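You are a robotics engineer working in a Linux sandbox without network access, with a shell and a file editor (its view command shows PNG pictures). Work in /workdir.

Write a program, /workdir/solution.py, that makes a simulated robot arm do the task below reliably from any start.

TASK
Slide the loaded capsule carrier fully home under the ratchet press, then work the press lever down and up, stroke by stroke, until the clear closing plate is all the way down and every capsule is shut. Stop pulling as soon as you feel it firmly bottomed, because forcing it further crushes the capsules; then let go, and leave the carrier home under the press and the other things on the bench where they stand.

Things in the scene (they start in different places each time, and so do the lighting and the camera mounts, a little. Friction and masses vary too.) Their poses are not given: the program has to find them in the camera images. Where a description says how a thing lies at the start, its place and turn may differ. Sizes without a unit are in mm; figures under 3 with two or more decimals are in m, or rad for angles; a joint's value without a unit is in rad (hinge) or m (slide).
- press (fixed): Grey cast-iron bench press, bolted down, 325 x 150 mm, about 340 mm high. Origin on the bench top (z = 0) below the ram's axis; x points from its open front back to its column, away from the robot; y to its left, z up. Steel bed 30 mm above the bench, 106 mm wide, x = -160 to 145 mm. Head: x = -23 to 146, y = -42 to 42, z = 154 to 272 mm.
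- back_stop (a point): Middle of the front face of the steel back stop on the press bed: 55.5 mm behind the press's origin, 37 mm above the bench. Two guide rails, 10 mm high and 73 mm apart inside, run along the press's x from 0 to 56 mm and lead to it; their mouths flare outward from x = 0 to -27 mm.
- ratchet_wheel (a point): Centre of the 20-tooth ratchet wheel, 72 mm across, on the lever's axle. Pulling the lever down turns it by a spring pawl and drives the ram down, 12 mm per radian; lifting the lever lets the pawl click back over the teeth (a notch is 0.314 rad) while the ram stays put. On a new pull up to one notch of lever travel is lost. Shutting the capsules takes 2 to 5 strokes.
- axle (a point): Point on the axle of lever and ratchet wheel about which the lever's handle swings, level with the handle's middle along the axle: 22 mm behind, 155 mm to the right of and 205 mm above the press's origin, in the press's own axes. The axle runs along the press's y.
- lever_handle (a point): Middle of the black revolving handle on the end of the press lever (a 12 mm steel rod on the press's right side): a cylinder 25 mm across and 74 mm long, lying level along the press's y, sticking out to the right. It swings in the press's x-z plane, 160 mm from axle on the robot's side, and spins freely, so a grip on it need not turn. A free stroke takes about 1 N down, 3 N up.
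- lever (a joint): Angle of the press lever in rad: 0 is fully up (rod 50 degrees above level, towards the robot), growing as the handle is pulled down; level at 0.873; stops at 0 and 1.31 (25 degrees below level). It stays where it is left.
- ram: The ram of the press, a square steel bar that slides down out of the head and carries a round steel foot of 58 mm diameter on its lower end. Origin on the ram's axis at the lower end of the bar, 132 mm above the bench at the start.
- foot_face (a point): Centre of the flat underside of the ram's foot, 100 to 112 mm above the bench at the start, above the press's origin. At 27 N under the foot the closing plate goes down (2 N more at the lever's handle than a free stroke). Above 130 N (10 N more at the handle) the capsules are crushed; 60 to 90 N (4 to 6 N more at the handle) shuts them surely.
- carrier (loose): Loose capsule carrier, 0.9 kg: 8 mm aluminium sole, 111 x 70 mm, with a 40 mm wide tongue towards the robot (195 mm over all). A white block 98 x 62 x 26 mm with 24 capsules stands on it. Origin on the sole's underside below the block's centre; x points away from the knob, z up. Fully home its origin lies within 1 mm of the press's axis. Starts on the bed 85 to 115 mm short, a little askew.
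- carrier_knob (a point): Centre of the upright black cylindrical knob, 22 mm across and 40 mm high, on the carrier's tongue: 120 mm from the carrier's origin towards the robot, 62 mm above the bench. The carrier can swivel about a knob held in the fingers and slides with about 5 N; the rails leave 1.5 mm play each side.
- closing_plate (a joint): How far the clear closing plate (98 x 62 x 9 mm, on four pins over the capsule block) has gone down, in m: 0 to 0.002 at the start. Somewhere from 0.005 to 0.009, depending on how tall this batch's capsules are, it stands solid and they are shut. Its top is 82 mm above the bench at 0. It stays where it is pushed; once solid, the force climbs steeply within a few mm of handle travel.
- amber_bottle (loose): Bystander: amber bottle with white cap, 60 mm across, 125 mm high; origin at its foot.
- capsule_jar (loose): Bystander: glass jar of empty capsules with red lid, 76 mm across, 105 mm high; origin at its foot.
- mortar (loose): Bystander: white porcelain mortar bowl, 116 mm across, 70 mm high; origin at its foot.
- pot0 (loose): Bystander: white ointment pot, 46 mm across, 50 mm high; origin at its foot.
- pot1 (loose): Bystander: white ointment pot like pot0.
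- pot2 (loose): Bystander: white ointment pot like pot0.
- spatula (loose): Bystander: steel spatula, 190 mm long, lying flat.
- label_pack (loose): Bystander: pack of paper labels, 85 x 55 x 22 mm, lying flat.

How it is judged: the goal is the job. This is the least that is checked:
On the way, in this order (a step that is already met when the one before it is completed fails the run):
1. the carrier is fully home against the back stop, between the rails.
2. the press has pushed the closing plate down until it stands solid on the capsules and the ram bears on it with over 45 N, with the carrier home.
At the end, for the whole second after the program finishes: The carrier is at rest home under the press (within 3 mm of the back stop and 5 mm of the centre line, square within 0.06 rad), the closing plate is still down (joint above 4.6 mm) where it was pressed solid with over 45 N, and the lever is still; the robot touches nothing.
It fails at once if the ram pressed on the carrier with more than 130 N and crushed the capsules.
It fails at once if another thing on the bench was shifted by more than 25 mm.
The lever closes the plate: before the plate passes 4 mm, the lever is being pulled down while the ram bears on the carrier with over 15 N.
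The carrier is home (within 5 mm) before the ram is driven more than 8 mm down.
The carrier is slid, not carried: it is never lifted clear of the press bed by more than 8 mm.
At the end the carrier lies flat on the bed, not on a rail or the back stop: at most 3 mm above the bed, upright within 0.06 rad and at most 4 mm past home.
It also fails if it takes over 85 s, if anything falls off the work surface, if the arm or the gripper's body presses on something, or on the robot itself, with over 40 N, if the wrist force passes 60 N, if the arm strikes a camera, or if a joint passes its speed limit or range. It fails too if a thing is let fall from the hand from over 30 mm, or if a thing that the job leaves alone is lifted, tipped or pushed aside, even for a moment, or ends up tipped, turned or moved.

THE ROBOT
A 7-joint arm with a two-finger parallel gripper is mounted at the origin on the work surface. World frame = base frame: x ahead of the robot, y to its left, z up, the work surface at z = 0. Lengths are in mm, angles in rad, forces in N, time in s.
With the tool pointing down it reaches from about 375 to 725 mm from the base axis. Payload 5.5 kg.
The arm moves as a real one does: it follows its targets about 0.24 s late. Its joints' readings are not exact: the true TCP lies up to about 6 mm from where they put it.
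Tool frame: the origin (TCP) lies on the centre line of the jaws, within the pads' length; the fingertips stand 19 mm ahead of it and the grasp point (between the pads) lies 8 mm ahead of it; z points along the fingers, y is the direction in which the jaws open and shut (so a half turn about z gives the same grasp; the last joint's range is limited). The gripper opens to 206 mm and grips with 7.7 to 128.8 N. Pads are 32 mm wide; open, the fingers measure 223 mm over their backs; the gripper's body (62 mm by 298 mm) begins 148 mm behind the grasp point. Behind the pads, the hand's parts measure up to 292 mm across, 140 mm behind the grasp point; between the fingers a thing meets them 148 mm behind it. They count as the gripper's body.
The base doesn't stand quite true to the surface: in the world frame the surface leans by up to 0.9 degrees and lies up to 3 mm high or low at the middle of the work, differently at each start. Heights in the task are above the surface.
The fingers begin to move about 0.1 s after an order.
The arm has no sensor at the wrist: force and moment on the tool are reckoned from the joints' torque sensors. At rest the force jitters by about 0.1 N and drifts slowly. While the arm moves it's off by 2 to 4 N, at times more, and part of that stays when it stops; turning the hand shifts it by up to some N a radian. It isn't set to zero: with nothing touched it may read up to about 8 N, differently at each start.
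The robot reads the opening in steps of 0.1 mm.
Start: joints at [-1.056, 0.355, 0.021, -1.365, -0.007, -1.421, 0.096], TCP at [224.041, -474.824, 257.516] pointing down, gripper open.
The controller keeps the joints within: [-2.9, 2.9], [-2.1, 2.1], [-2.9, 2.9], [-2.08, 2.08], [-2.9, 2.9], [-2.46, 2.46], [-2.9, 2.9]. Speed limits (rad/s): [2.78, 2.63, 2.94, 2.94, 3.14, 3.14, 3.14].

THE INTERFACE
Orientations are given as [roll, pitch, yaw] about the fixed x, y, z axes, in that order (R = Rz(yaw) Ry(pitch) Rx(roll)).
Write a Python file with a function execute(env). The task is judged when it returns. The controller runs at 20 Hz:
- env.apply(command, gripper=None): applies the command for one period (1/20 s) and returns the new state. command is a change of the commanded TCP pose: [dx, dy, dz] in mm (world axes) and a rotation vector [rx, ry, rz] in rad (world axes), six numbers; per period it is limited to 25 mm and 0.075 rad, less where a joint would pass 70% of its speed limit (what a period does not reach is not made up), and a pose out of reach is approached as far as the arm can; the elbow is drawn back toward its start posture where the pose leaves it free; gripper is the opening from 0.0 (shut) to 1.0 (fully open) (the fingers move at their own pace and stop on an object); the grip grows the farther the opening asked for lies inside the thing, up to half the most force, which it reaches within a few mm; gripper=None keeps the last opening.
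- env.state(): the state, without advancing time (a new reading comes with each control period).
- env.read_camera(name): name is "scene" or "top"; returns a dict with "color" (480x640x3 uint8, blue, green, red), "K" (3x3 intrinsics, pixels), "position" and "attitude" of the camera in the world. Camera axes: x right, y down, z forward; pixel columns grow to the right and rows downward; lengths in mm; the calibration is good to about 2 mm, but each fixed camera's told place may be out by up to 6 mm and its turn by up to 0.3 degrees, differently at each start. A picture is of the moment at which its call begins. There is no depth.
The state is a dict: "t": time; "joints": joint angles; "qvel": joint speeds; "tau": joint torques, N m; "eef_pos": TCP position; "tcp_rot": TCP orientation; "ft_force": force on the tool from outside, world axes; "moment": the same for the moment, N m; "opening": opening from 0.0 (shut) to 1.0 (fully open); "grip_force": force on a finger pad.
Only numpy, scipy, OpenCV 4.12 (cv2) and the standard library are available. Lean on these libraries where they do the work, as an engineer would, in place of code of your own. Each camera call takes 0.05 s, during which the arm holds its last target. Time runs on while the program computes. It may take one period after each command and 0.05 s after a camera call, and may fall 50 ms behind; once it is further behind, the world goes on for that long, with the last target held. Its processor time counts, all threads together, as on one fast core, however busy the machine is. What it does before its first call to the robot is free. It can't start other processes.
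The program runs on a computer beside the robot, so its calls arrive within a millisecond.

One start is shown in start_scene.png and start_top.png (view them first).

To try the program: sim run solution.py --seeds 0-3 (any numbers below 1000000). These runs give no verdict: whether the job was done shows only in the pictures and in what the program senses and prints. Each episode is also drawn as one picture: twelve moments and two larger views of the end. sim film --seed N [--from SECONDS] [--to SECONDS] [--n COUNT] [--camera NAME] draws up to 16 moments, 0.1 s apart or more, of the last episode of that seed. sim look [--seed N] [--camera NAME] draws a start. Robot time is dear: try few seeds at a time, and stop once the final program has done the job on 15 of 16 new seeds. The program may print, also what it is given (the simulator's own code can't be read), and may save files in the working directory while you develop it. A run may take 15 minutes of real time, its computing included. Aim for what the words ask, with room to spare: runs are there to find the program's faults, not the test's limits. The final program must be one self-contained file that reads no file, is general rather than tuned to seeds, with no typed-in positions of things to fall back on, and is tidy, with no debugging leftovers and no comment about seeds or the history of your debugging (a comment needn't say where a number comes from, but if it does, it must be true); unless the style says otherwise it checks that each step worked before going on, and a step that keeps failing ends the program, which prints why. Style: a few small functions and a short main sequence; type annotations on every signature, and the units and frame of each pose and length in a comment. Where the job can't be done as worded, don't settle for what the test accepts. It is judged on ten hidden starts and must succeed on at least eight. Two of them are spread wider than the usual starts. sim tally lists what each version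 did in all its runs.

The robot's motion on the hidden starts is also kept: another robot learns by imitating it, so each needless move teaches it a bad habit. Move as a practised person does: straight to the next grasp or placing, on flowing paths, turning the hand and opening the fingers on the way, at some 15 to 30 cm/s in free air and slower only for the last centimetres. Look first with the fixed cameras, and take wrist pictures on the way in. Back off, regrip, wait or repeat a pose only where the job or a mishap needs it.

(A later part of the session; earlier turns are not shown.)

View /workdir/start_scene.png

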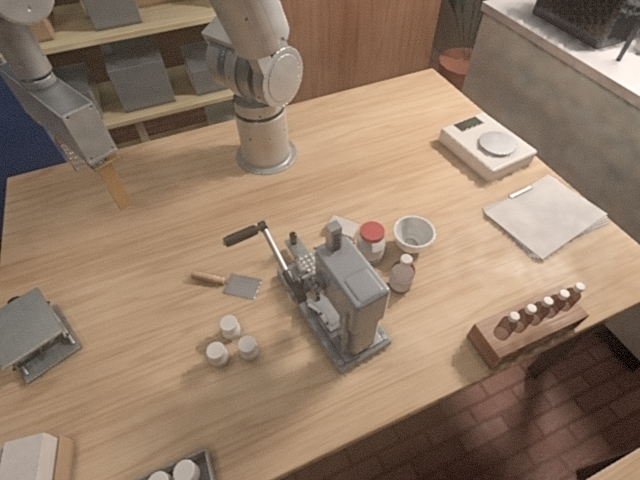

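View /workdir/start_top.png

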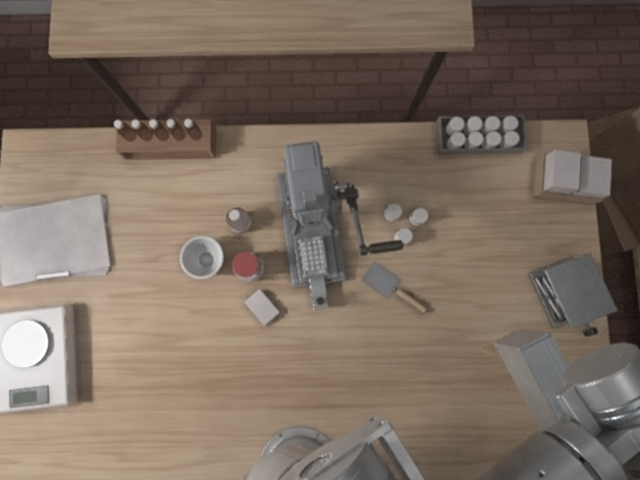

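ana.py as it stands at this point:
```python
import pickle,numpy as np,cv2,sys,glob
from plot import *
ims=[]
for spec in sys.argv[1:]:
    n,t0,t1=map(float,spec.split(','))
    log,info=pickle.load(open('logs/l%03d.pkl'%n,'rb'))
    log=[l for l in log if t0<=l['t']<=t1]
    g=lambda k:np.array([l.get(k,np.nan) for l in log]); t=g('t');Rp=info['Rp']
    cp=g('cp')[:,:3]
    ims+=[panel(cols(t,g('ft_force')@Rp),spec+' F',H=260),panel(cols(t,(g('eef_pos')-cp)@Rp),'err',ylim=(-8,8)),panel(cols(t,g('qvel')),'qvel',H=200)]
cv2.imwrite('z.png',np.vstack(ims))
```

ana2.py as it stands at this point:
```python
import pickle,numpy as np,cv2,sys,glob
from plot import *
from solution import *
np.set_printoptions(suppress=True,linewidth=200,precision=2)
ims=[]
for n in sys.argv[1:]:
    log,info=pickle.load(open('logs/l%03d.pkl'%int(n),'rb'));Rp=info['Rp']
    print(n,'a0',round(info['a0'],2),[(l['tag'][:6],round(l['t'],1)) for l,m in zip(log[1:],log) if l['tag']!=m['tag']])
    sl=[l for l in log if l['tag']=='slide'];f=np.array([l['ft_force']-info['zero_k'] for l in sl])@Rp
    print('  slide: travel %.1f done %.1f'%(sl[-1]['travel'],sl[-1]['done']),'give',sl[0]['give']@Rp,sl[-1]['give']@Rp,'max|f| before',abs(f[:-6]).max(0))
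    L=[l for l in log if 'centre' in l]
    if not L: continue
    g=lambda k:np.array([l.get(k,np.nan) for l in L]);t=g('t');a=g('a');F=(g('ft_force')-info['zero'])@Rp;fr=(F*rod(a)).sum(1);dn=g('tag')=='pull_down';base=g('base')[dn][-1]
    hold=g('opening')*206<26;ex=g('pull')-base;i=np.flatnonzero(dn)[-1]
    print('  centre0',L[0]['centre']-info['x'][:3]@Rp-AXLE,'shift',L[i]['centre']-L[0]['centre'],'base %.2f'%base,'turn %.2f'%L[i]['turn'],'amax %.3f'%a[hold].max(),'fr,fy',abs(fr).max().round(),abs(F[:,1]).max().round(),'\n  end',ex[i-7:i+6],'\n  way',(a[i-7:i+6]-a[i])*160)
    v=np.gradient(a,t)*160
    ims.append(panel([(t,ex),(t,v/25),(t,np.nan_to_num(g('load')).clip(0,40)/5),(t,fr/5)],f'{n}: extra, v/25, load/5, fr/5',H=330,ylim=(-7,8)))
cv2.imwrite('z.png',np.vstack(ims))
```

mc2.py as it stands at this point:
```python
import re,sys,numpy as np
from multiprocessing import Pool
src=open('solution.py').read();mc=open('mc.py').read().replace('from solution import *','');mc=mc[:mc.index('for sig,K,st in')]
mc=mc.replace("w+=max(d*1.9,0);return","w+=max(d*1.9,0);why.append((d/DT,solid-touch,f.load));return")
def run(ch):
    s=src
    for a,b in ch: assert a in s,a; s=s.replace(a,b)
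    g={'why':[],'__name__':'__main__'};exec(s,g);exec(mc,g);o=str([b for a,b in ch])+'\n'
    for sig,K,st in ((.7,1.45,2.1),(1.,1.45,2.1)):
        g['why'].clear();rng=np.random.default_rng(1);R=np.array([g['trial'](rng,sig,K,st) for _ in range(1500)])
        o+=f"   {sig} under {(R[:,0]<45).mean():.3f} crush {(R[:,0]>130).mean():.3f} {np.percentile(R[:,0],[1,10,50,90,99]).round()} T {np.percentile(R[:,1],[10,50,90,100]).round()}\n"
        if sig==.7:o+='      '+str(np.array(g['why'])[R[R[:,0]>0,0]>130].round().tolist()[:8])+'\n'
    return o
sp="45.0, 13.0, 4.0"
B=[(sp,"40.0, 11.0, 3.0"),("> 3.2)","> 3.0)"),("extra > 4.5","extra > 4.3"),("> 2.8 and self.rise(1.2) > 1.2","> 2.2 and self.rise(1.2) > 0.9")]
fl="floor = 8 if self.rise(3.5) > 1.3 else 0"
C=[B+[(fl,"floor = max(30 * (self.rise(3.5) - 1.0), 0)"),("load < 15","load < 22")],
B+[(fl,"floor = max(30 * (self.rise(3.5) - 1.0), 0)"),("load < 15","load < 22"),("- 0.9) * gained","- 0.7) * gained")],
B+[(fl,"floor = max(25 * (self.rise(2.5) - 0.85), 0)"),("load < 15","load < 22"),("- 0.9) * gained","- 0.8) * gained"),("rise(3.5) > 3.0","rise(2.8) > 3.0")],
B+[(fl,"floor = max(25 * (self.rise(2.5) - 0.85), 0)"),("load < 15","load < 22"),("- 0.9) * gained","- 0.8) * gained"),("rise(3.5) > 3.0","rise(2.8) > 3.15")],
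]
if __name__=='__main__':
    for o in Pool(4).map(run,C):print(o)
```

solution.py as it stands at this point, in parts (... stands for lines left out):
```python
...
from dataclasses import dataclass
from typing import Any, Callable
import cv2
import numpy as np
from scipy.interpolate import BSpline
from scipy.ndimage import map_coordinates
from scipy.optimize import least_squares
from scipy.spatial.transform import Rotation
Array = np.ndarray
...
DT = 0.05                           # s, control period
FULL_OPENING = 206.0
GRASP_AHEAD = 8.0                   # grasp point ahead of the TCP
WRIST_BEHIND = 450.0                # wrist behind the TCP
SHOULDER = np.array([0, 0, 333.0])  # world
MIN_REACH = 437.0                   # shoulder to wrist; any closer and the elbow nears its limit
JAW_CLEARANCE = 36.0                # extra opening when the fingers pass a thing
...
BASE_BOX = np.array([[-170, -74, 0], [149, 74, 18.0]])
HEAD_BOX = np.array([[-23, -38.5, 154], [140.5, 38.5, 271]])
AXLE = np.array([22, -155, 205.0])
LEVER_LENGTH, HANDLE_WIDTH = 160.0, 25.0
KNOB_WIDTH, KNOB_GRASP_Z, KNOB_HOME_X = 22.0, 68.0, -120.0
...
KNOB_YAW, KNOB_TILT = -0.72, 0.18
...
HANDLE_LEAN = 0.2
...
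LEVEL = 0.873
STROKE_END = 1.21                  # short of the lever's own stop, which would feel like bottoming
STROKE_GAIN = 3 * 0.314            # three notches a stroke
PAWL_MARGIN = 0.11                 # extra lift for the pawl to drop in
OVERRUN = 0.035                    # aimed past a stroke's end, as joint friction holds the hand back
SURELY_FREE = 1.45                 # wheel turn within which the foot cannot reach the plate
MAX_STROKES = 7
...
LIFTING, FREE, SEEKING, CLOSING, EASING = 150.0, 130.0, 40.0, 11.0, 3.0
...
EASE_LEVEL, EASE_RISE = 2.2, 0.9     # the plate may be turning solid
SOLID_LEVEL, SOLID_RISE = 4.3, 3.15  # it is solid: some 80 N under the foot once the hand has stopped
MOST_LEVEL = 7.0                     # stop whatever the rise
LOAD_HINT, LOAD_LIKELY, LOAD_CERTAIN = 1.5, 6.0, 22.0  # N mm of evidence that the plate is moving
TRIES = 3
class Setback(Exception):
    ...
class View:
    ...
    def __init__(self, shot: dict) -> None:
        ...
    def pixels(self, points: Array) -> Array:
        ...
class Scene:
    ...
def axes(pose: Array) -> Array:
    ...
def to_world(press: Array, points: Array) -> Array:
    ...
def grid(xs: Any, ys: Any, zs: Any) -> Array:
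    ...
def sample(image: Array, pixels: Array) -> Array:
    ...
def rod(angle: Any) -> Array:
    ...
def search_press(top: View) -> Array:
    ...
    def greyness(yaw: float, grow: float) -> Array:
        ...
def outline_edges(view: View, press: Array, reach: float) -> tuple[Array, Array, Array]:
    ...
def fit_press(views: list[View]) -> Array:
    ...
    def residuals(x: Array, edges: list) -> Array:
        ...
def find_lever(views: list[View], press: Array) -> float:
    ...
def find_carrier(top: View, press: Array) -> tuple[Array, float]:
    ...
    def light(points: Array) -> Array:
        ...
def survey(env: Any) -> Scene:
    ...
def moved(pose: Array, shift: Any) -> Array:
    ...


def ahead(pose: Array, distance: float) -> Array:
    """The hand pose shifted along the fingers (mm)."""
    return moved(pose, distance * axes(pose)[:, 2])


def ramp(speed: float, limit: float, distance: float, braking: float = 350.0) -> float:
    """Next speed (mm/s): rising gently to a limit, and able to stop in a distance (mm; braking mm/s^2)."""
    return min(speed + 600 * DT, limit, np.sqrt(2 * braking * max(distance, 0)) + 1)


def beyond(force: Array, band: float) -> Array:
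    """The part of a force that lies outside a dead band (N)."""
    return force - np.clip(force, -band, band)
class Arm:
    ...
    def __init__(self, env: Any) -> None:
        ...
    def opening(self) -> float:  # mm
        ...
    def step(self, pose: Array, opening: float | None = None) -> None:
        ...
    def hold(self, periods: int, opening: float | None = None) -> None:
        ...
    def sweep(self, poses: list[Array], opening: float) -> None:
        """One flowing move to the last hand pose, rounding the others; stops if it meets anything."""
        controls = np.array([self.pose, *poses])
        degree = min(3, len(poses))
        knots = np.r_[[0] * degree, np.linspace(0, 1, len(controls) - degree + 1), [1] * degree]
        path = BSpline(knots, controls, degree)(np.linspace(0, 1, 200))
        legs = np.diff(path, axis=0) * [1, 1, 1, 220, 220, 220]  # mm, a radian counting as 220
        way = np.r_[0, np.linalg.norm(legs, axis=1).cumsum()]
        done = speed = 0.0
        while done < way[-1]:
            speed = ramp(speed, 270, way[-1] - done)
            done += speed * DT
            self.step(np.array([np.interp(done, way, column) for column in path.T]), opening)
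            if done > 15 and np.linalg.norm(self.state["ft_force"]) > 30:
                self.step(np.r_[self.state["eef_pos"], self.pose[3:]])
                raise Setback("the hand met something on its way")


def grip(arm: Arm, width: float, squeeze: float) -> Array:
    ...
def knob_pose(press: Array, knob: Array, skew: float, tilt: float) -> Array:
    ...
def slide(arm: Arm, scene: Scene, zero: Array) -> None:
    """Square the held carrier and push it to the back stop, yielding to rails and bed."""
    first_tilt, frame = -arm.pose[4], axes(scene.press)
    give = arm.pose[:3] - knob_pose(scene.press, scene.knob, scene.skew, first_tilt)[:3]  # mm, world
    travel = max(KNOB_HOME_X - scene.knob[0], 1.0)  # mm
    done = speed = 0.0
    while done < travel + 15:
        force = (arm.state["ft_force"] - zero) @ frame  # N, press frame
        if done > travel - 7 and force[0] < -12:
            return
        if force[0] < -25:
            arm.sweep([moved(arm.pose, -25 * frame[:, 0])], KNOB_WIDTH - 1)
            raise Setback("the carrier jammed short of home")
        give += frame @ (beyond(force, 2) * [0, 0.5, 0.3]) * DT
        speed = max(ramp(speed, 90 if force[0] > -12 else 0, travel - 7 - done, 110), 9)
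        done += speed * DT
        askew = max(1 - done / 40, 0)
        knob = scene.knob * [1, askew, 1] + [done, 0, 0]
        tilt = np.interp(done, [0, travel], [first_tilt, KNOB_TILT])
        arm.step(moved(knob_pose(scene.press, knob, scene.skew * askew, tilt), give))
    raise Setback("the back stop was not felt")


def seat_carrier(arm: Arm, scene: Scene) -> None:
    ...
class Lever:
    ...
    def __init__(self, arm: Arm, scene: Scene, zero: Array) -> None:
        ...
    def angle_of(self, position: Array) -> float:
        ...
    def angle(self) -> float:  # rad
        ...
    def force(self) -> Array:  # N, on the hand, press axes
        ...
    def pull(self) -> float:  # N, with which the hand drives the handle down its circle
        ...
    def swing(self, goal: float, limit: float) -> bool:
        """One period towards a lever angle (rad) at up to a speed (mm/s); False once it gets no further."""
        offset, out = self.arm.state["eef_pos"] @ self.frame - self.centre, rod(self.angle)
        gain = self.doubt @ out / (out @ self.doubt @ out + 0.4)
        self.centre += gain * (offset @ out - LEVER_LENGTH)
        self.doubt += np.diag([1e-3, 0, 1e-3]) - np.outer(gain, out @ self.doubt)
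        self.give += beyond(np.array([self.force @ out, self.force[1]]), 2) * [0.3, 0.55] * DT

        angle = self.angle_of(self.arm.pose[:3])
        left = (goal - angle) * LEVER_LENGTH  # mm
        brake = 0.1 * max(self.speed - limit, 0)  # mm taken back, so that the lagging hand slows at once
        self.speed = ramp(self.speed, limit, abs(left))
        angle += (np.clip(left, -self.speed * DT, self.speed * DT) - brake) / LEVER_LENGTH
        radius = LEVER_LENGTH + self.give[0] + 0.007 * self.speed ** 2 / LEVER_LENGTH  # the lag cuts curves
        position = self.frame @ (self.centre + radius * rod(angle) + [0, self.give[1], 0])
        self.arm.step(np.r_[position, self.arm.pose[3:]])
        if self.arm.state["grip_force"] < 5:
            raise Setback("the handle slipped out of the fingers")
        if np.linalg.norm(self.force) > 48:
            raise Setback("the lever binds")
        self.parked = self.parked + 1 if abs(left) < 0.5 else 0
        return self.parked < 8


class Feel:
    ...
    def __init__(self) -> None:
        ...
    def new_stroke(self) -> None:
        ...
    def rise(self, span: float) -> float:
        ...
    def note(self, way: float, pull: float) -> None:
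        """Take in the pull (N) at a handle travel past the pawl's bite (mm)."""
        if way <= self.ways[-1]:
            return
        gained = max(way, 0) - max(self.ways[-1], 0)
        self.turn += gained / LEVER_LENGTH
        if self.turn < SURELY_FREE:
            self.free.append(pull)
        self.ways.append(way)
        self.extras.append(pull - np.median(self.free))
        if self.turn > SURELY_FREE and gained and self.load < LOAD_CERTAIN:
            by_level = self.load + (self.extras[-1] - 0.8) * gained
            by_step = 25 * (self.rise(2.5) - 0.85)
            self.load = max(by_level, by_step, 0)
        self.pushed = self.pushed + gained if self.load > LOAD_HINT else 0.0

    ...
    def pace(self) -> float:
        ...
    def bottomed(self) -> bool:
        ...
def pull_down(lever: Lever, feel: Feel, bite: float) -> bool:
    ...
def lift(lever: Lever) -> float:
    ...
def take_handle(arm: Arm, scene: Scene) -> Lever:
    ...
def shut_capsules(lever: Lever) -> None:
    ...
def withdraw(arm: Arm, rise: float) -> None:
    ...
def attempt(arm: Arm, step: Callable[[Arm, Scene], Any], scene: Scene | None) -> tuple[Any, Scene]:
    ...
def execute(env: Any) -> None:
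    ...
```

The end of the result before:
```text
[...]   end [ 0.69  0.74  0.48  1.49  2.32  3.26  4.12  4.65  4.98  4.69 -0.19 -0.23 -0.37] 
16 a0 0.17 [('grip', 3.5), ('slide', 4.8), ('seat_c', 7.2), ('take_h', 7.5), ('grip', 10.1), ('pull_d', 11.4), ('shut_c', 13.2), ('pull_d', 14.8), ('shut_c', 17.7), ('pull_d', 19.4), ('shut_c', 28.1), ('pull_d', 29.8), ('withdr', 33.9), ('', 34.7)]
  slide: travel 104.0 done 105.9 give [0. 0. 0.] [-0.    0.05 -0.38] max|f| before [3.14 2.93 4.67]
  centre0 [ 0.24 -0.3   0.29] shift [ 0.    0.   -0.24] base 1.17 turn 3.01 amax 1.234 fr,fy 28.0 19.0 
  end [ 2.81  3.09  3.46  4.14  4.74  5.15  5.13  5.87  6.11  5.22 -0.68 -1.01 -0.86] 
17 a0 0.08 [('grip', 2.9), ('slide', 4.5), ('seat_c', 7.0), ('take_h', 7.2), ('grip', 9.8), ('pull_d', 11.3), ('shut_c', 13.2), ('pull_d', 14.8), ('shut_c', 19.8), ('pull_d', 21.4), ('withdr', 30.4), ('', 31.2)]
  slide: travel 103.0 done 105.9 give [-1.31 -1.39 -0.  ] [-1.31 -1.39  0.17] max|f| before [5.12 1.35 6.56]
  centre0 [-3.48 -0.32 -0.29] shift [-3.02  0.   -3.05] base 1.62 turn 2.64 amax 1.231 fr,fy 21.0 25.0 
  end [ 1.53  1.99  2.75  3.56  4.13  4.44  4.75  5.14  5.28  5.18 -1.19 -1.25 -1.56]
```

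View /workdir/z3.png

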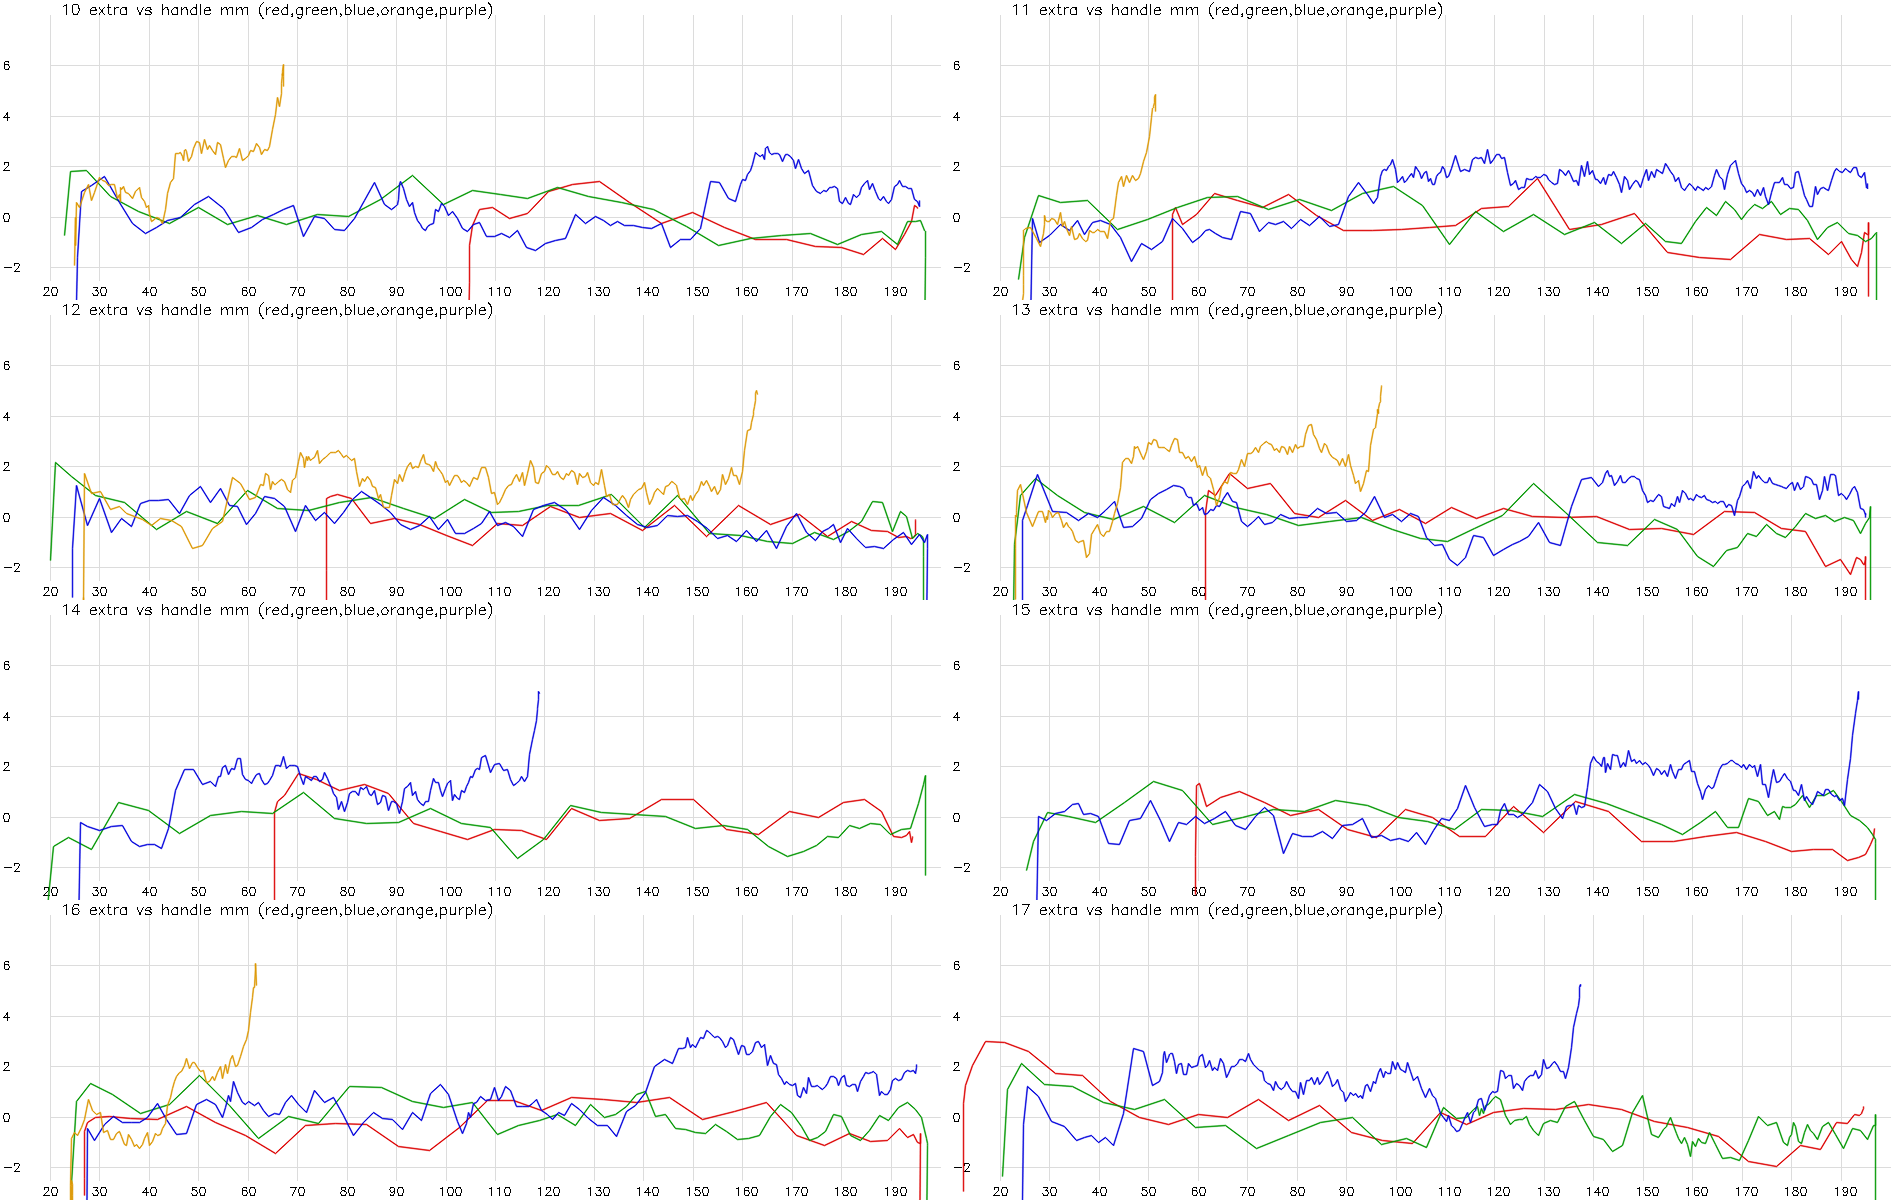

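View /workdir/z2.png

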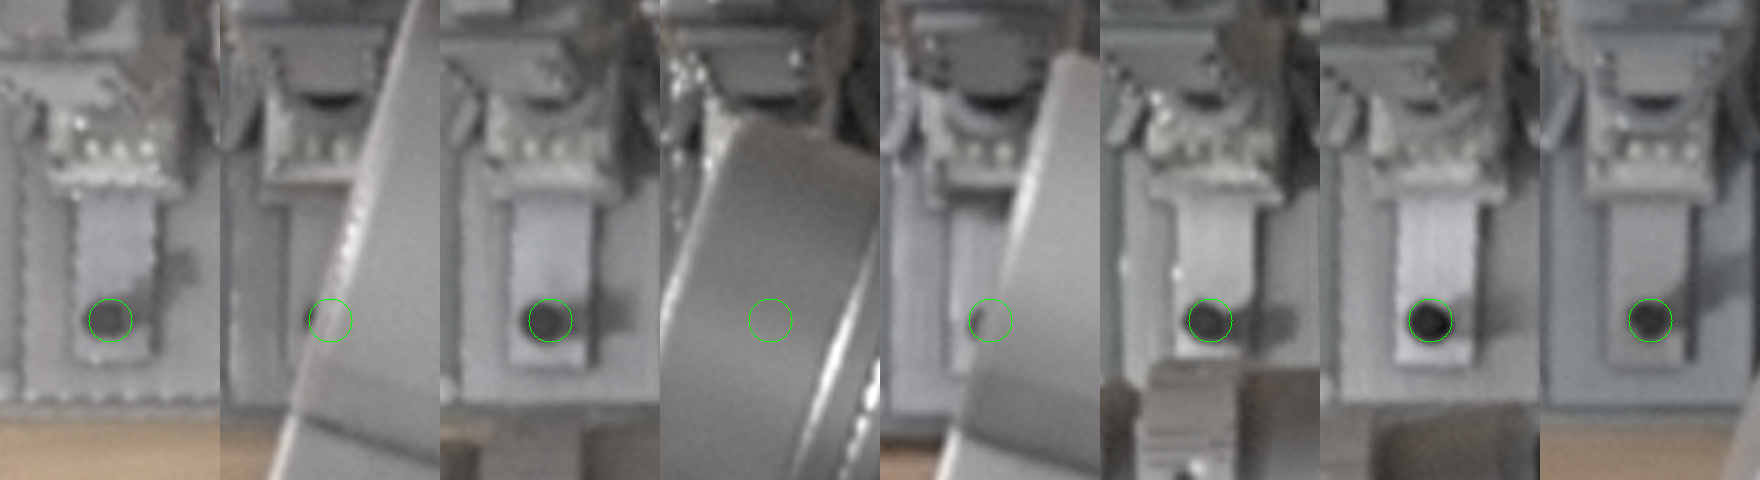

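```bash
cd /workdir; python3 ana.py 11,9,35 14,9,26; python3 - <<'E'
import pickle,numpy as np
np.set_printoptions(suppress=True,linewidth=200,precision=2)
for n in range(10,18):
    log,info=pickle.load(open('logs/l%03d.pkl'%n,'rb'));L=[l for l in log if l['tag']=='pull_down']
    a=np.array([l['a'] for l in L])*160;ld=np.array([l['load'] for l in L]);tr=np.array([l['turn'] for l in L])*160
    k=np.flatnonzero(ld<6)[-1];print(n,info['x'][[0,1,5]],'slow for last %.0f mm'%(tr[-1]-tr[k]),'load',ld[-1].round())
E
```

View /workdir/z.png

```text
10 [616.13  85.24  -0.18] slow for last 65 mm load 34.0
11 [668.46  -6.     0.04] slow for last 112 mm load 22.0
12 [640.19  96.19  -0.08] slow for last 108 mm load 30.0
13 [652.82  56.81   0.14] slow for last 113 mm load 31.0
14 [712.84 -36.78  -0.01] slow for last 72 mm load 41.0
15 [644.69 149.21   0.  ] slow for last 54 mm load 22.0
16 [659.01 100.15  -0.14] slow for last 71 mm load 23.0
17 [654.77 -68.67  -0.01] slow for last 91 mm load 65.0
```

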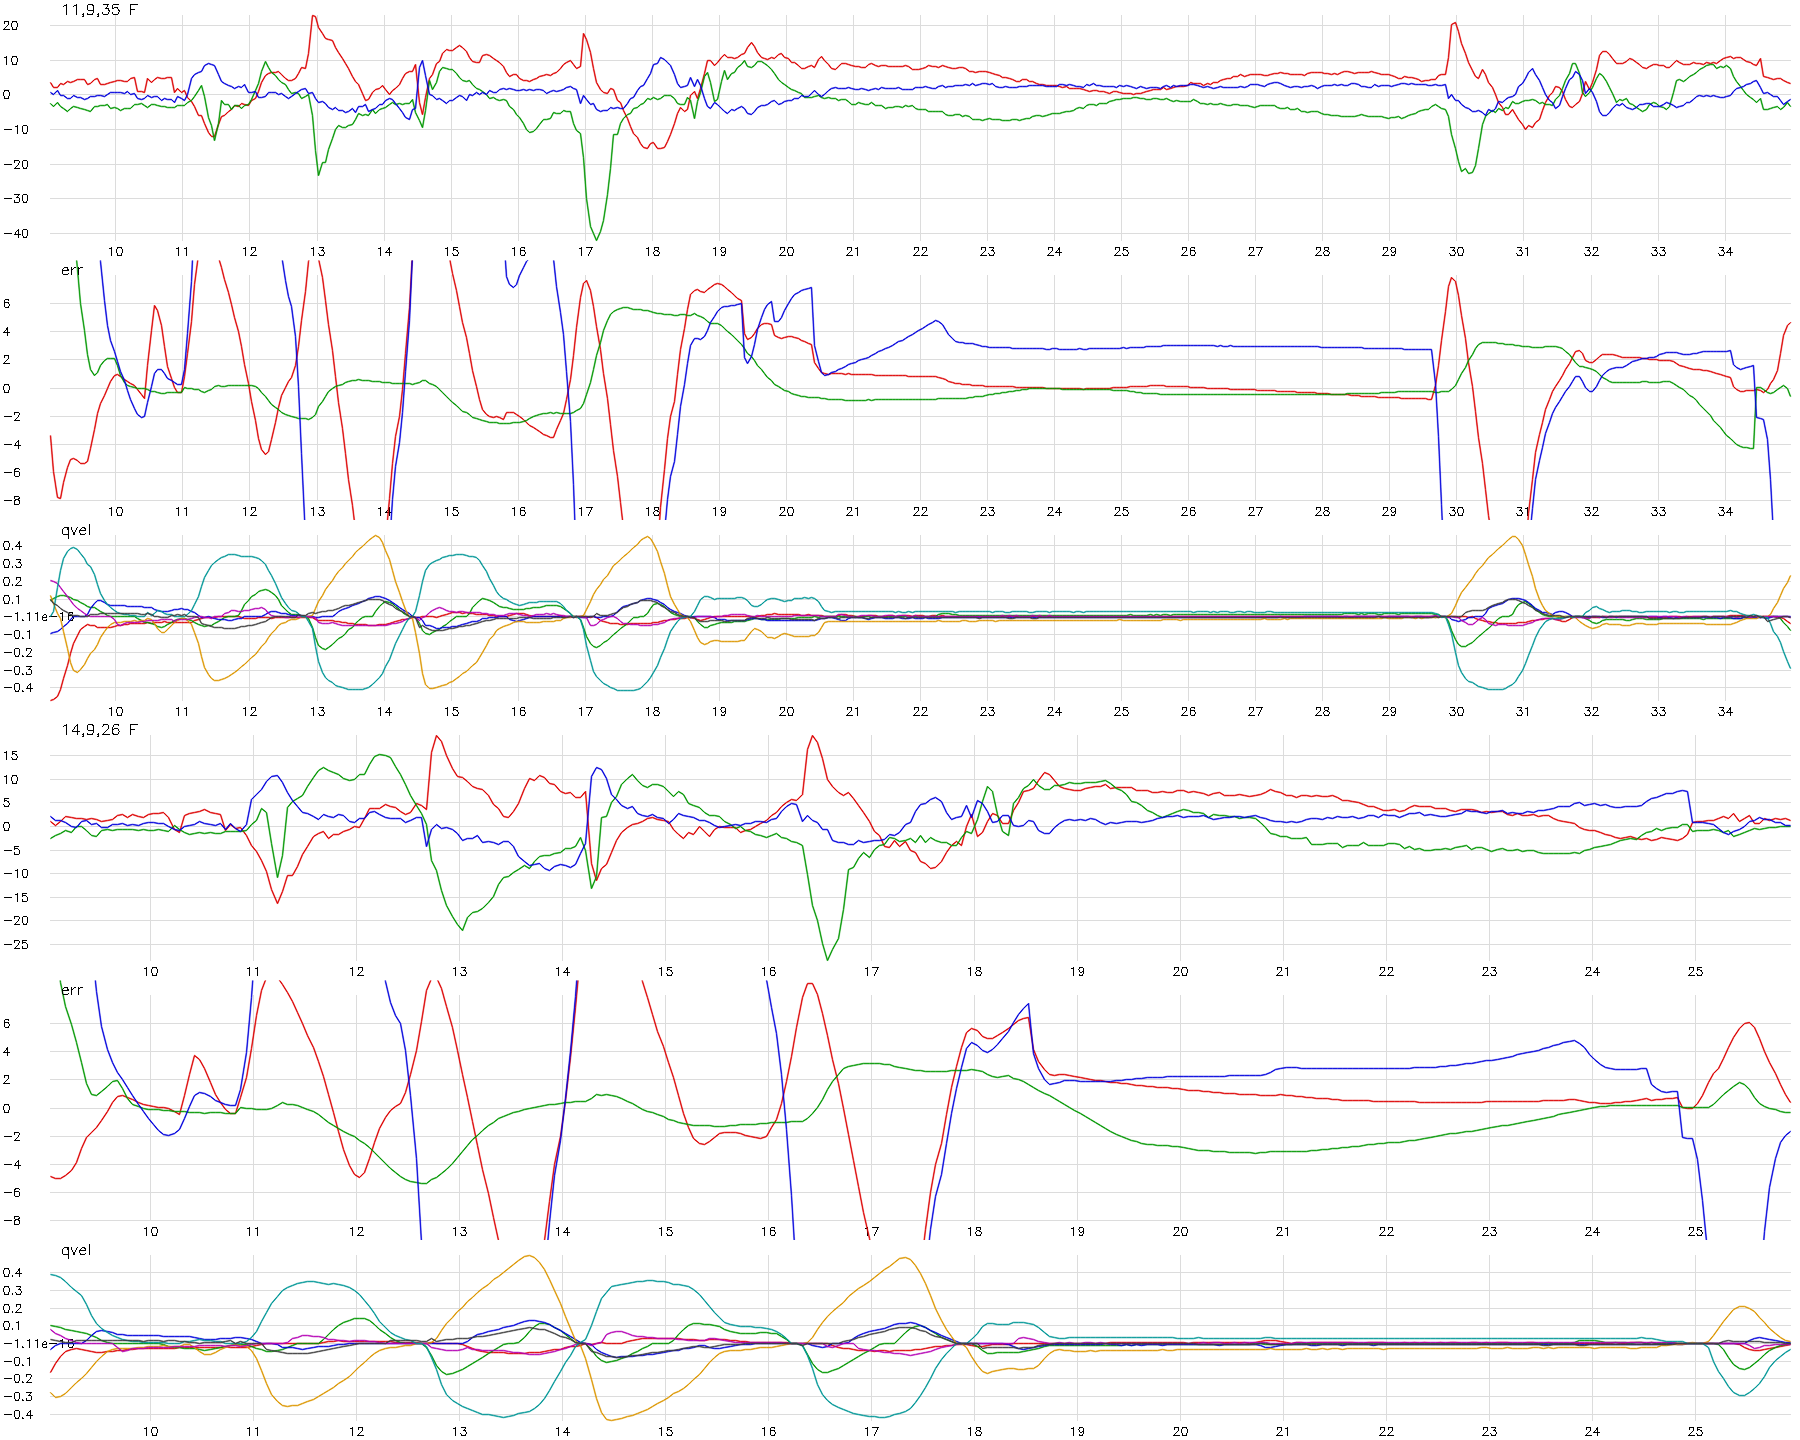

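```bash
cd /workdir; cp solution.py v_prev.py; python3 - <<'E'
s=open('solution.py').read()
def rep(a,b):
    global s
    assert a in s,a
    s=s.replace(a,b)
rep('''def ramp(speed: float, limit: float, distance: float, braking: float = 350.0) -> float:
    """Next speed (mm/s): rising gently to a limit, and able to stop in a distance (mm; braking mm/s^2)."""
    return min(speed + 600 * DT,''','''def ramp(speed: float, limit: float, distance: float, rising: float, braking: float) -> float:
    """Next speed (mm/s): rising to a limit, and able to stop in a distance (mm); rates in mm/s^2."""
    return min(speed + rising * DT,''')
rep("ramp(speed, 270, way[-1] - done)","ramp(speed, 270, way[-1] - done, 600, 350)")
rep("travel - 7 - done, 110)","travel - 7 - done, 600, 110)")
rep("ramp(self.speed, limit, abs(left))","ramp(self.speed, limit, abs(left), 220, 350)")
rep("- 0.8) * gained","- 0.7) * gained")
open('solution.py','w').write(s)
E
cat solution.py wrap.txt > dev.py; sim run dev.py --seeds 101,106 | grep -v drawn; python3 ana2.py 18 19 | grep centre0; python3 ana.py 18,9,35 19,9,35
```

View /workdir/z.png

```text
seed 101: ran (36.83 s, 0.12 s of it while the program computed)
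  peaks (forces smoothed over 0.04 s; joint_speed as a share of its limit): {'wrist_N': 28.27, 'joint_speed': 0.23}
  printed:
    Done: the carrier is home and the plate bottomed.
    log 19
seed 106: ran (28.12 s, 0.12 s of it while the program computed)
  peaks (forces smoothed over 0.04 s; joint_speed as a share of its limit): {'wrist_N': 25.77, 'joint_speed': 0.21}
  printed:
    Done: the carrier is home and the plate bottomed.
    log 18
2 run
  centre0 [-3.88 -0.4  -0.54] shift [-3.1   0.   -5.91] base 1.07 turn 2.20 amax 1.231 fr,fy 20.0 25.0 
  centre0 [-6.17 -0.34 -0.92] shift [-2.4   0.   -4.02] base 0.40 turn 2.77 amax 1.234 fr,fy 21.0 28.0
```

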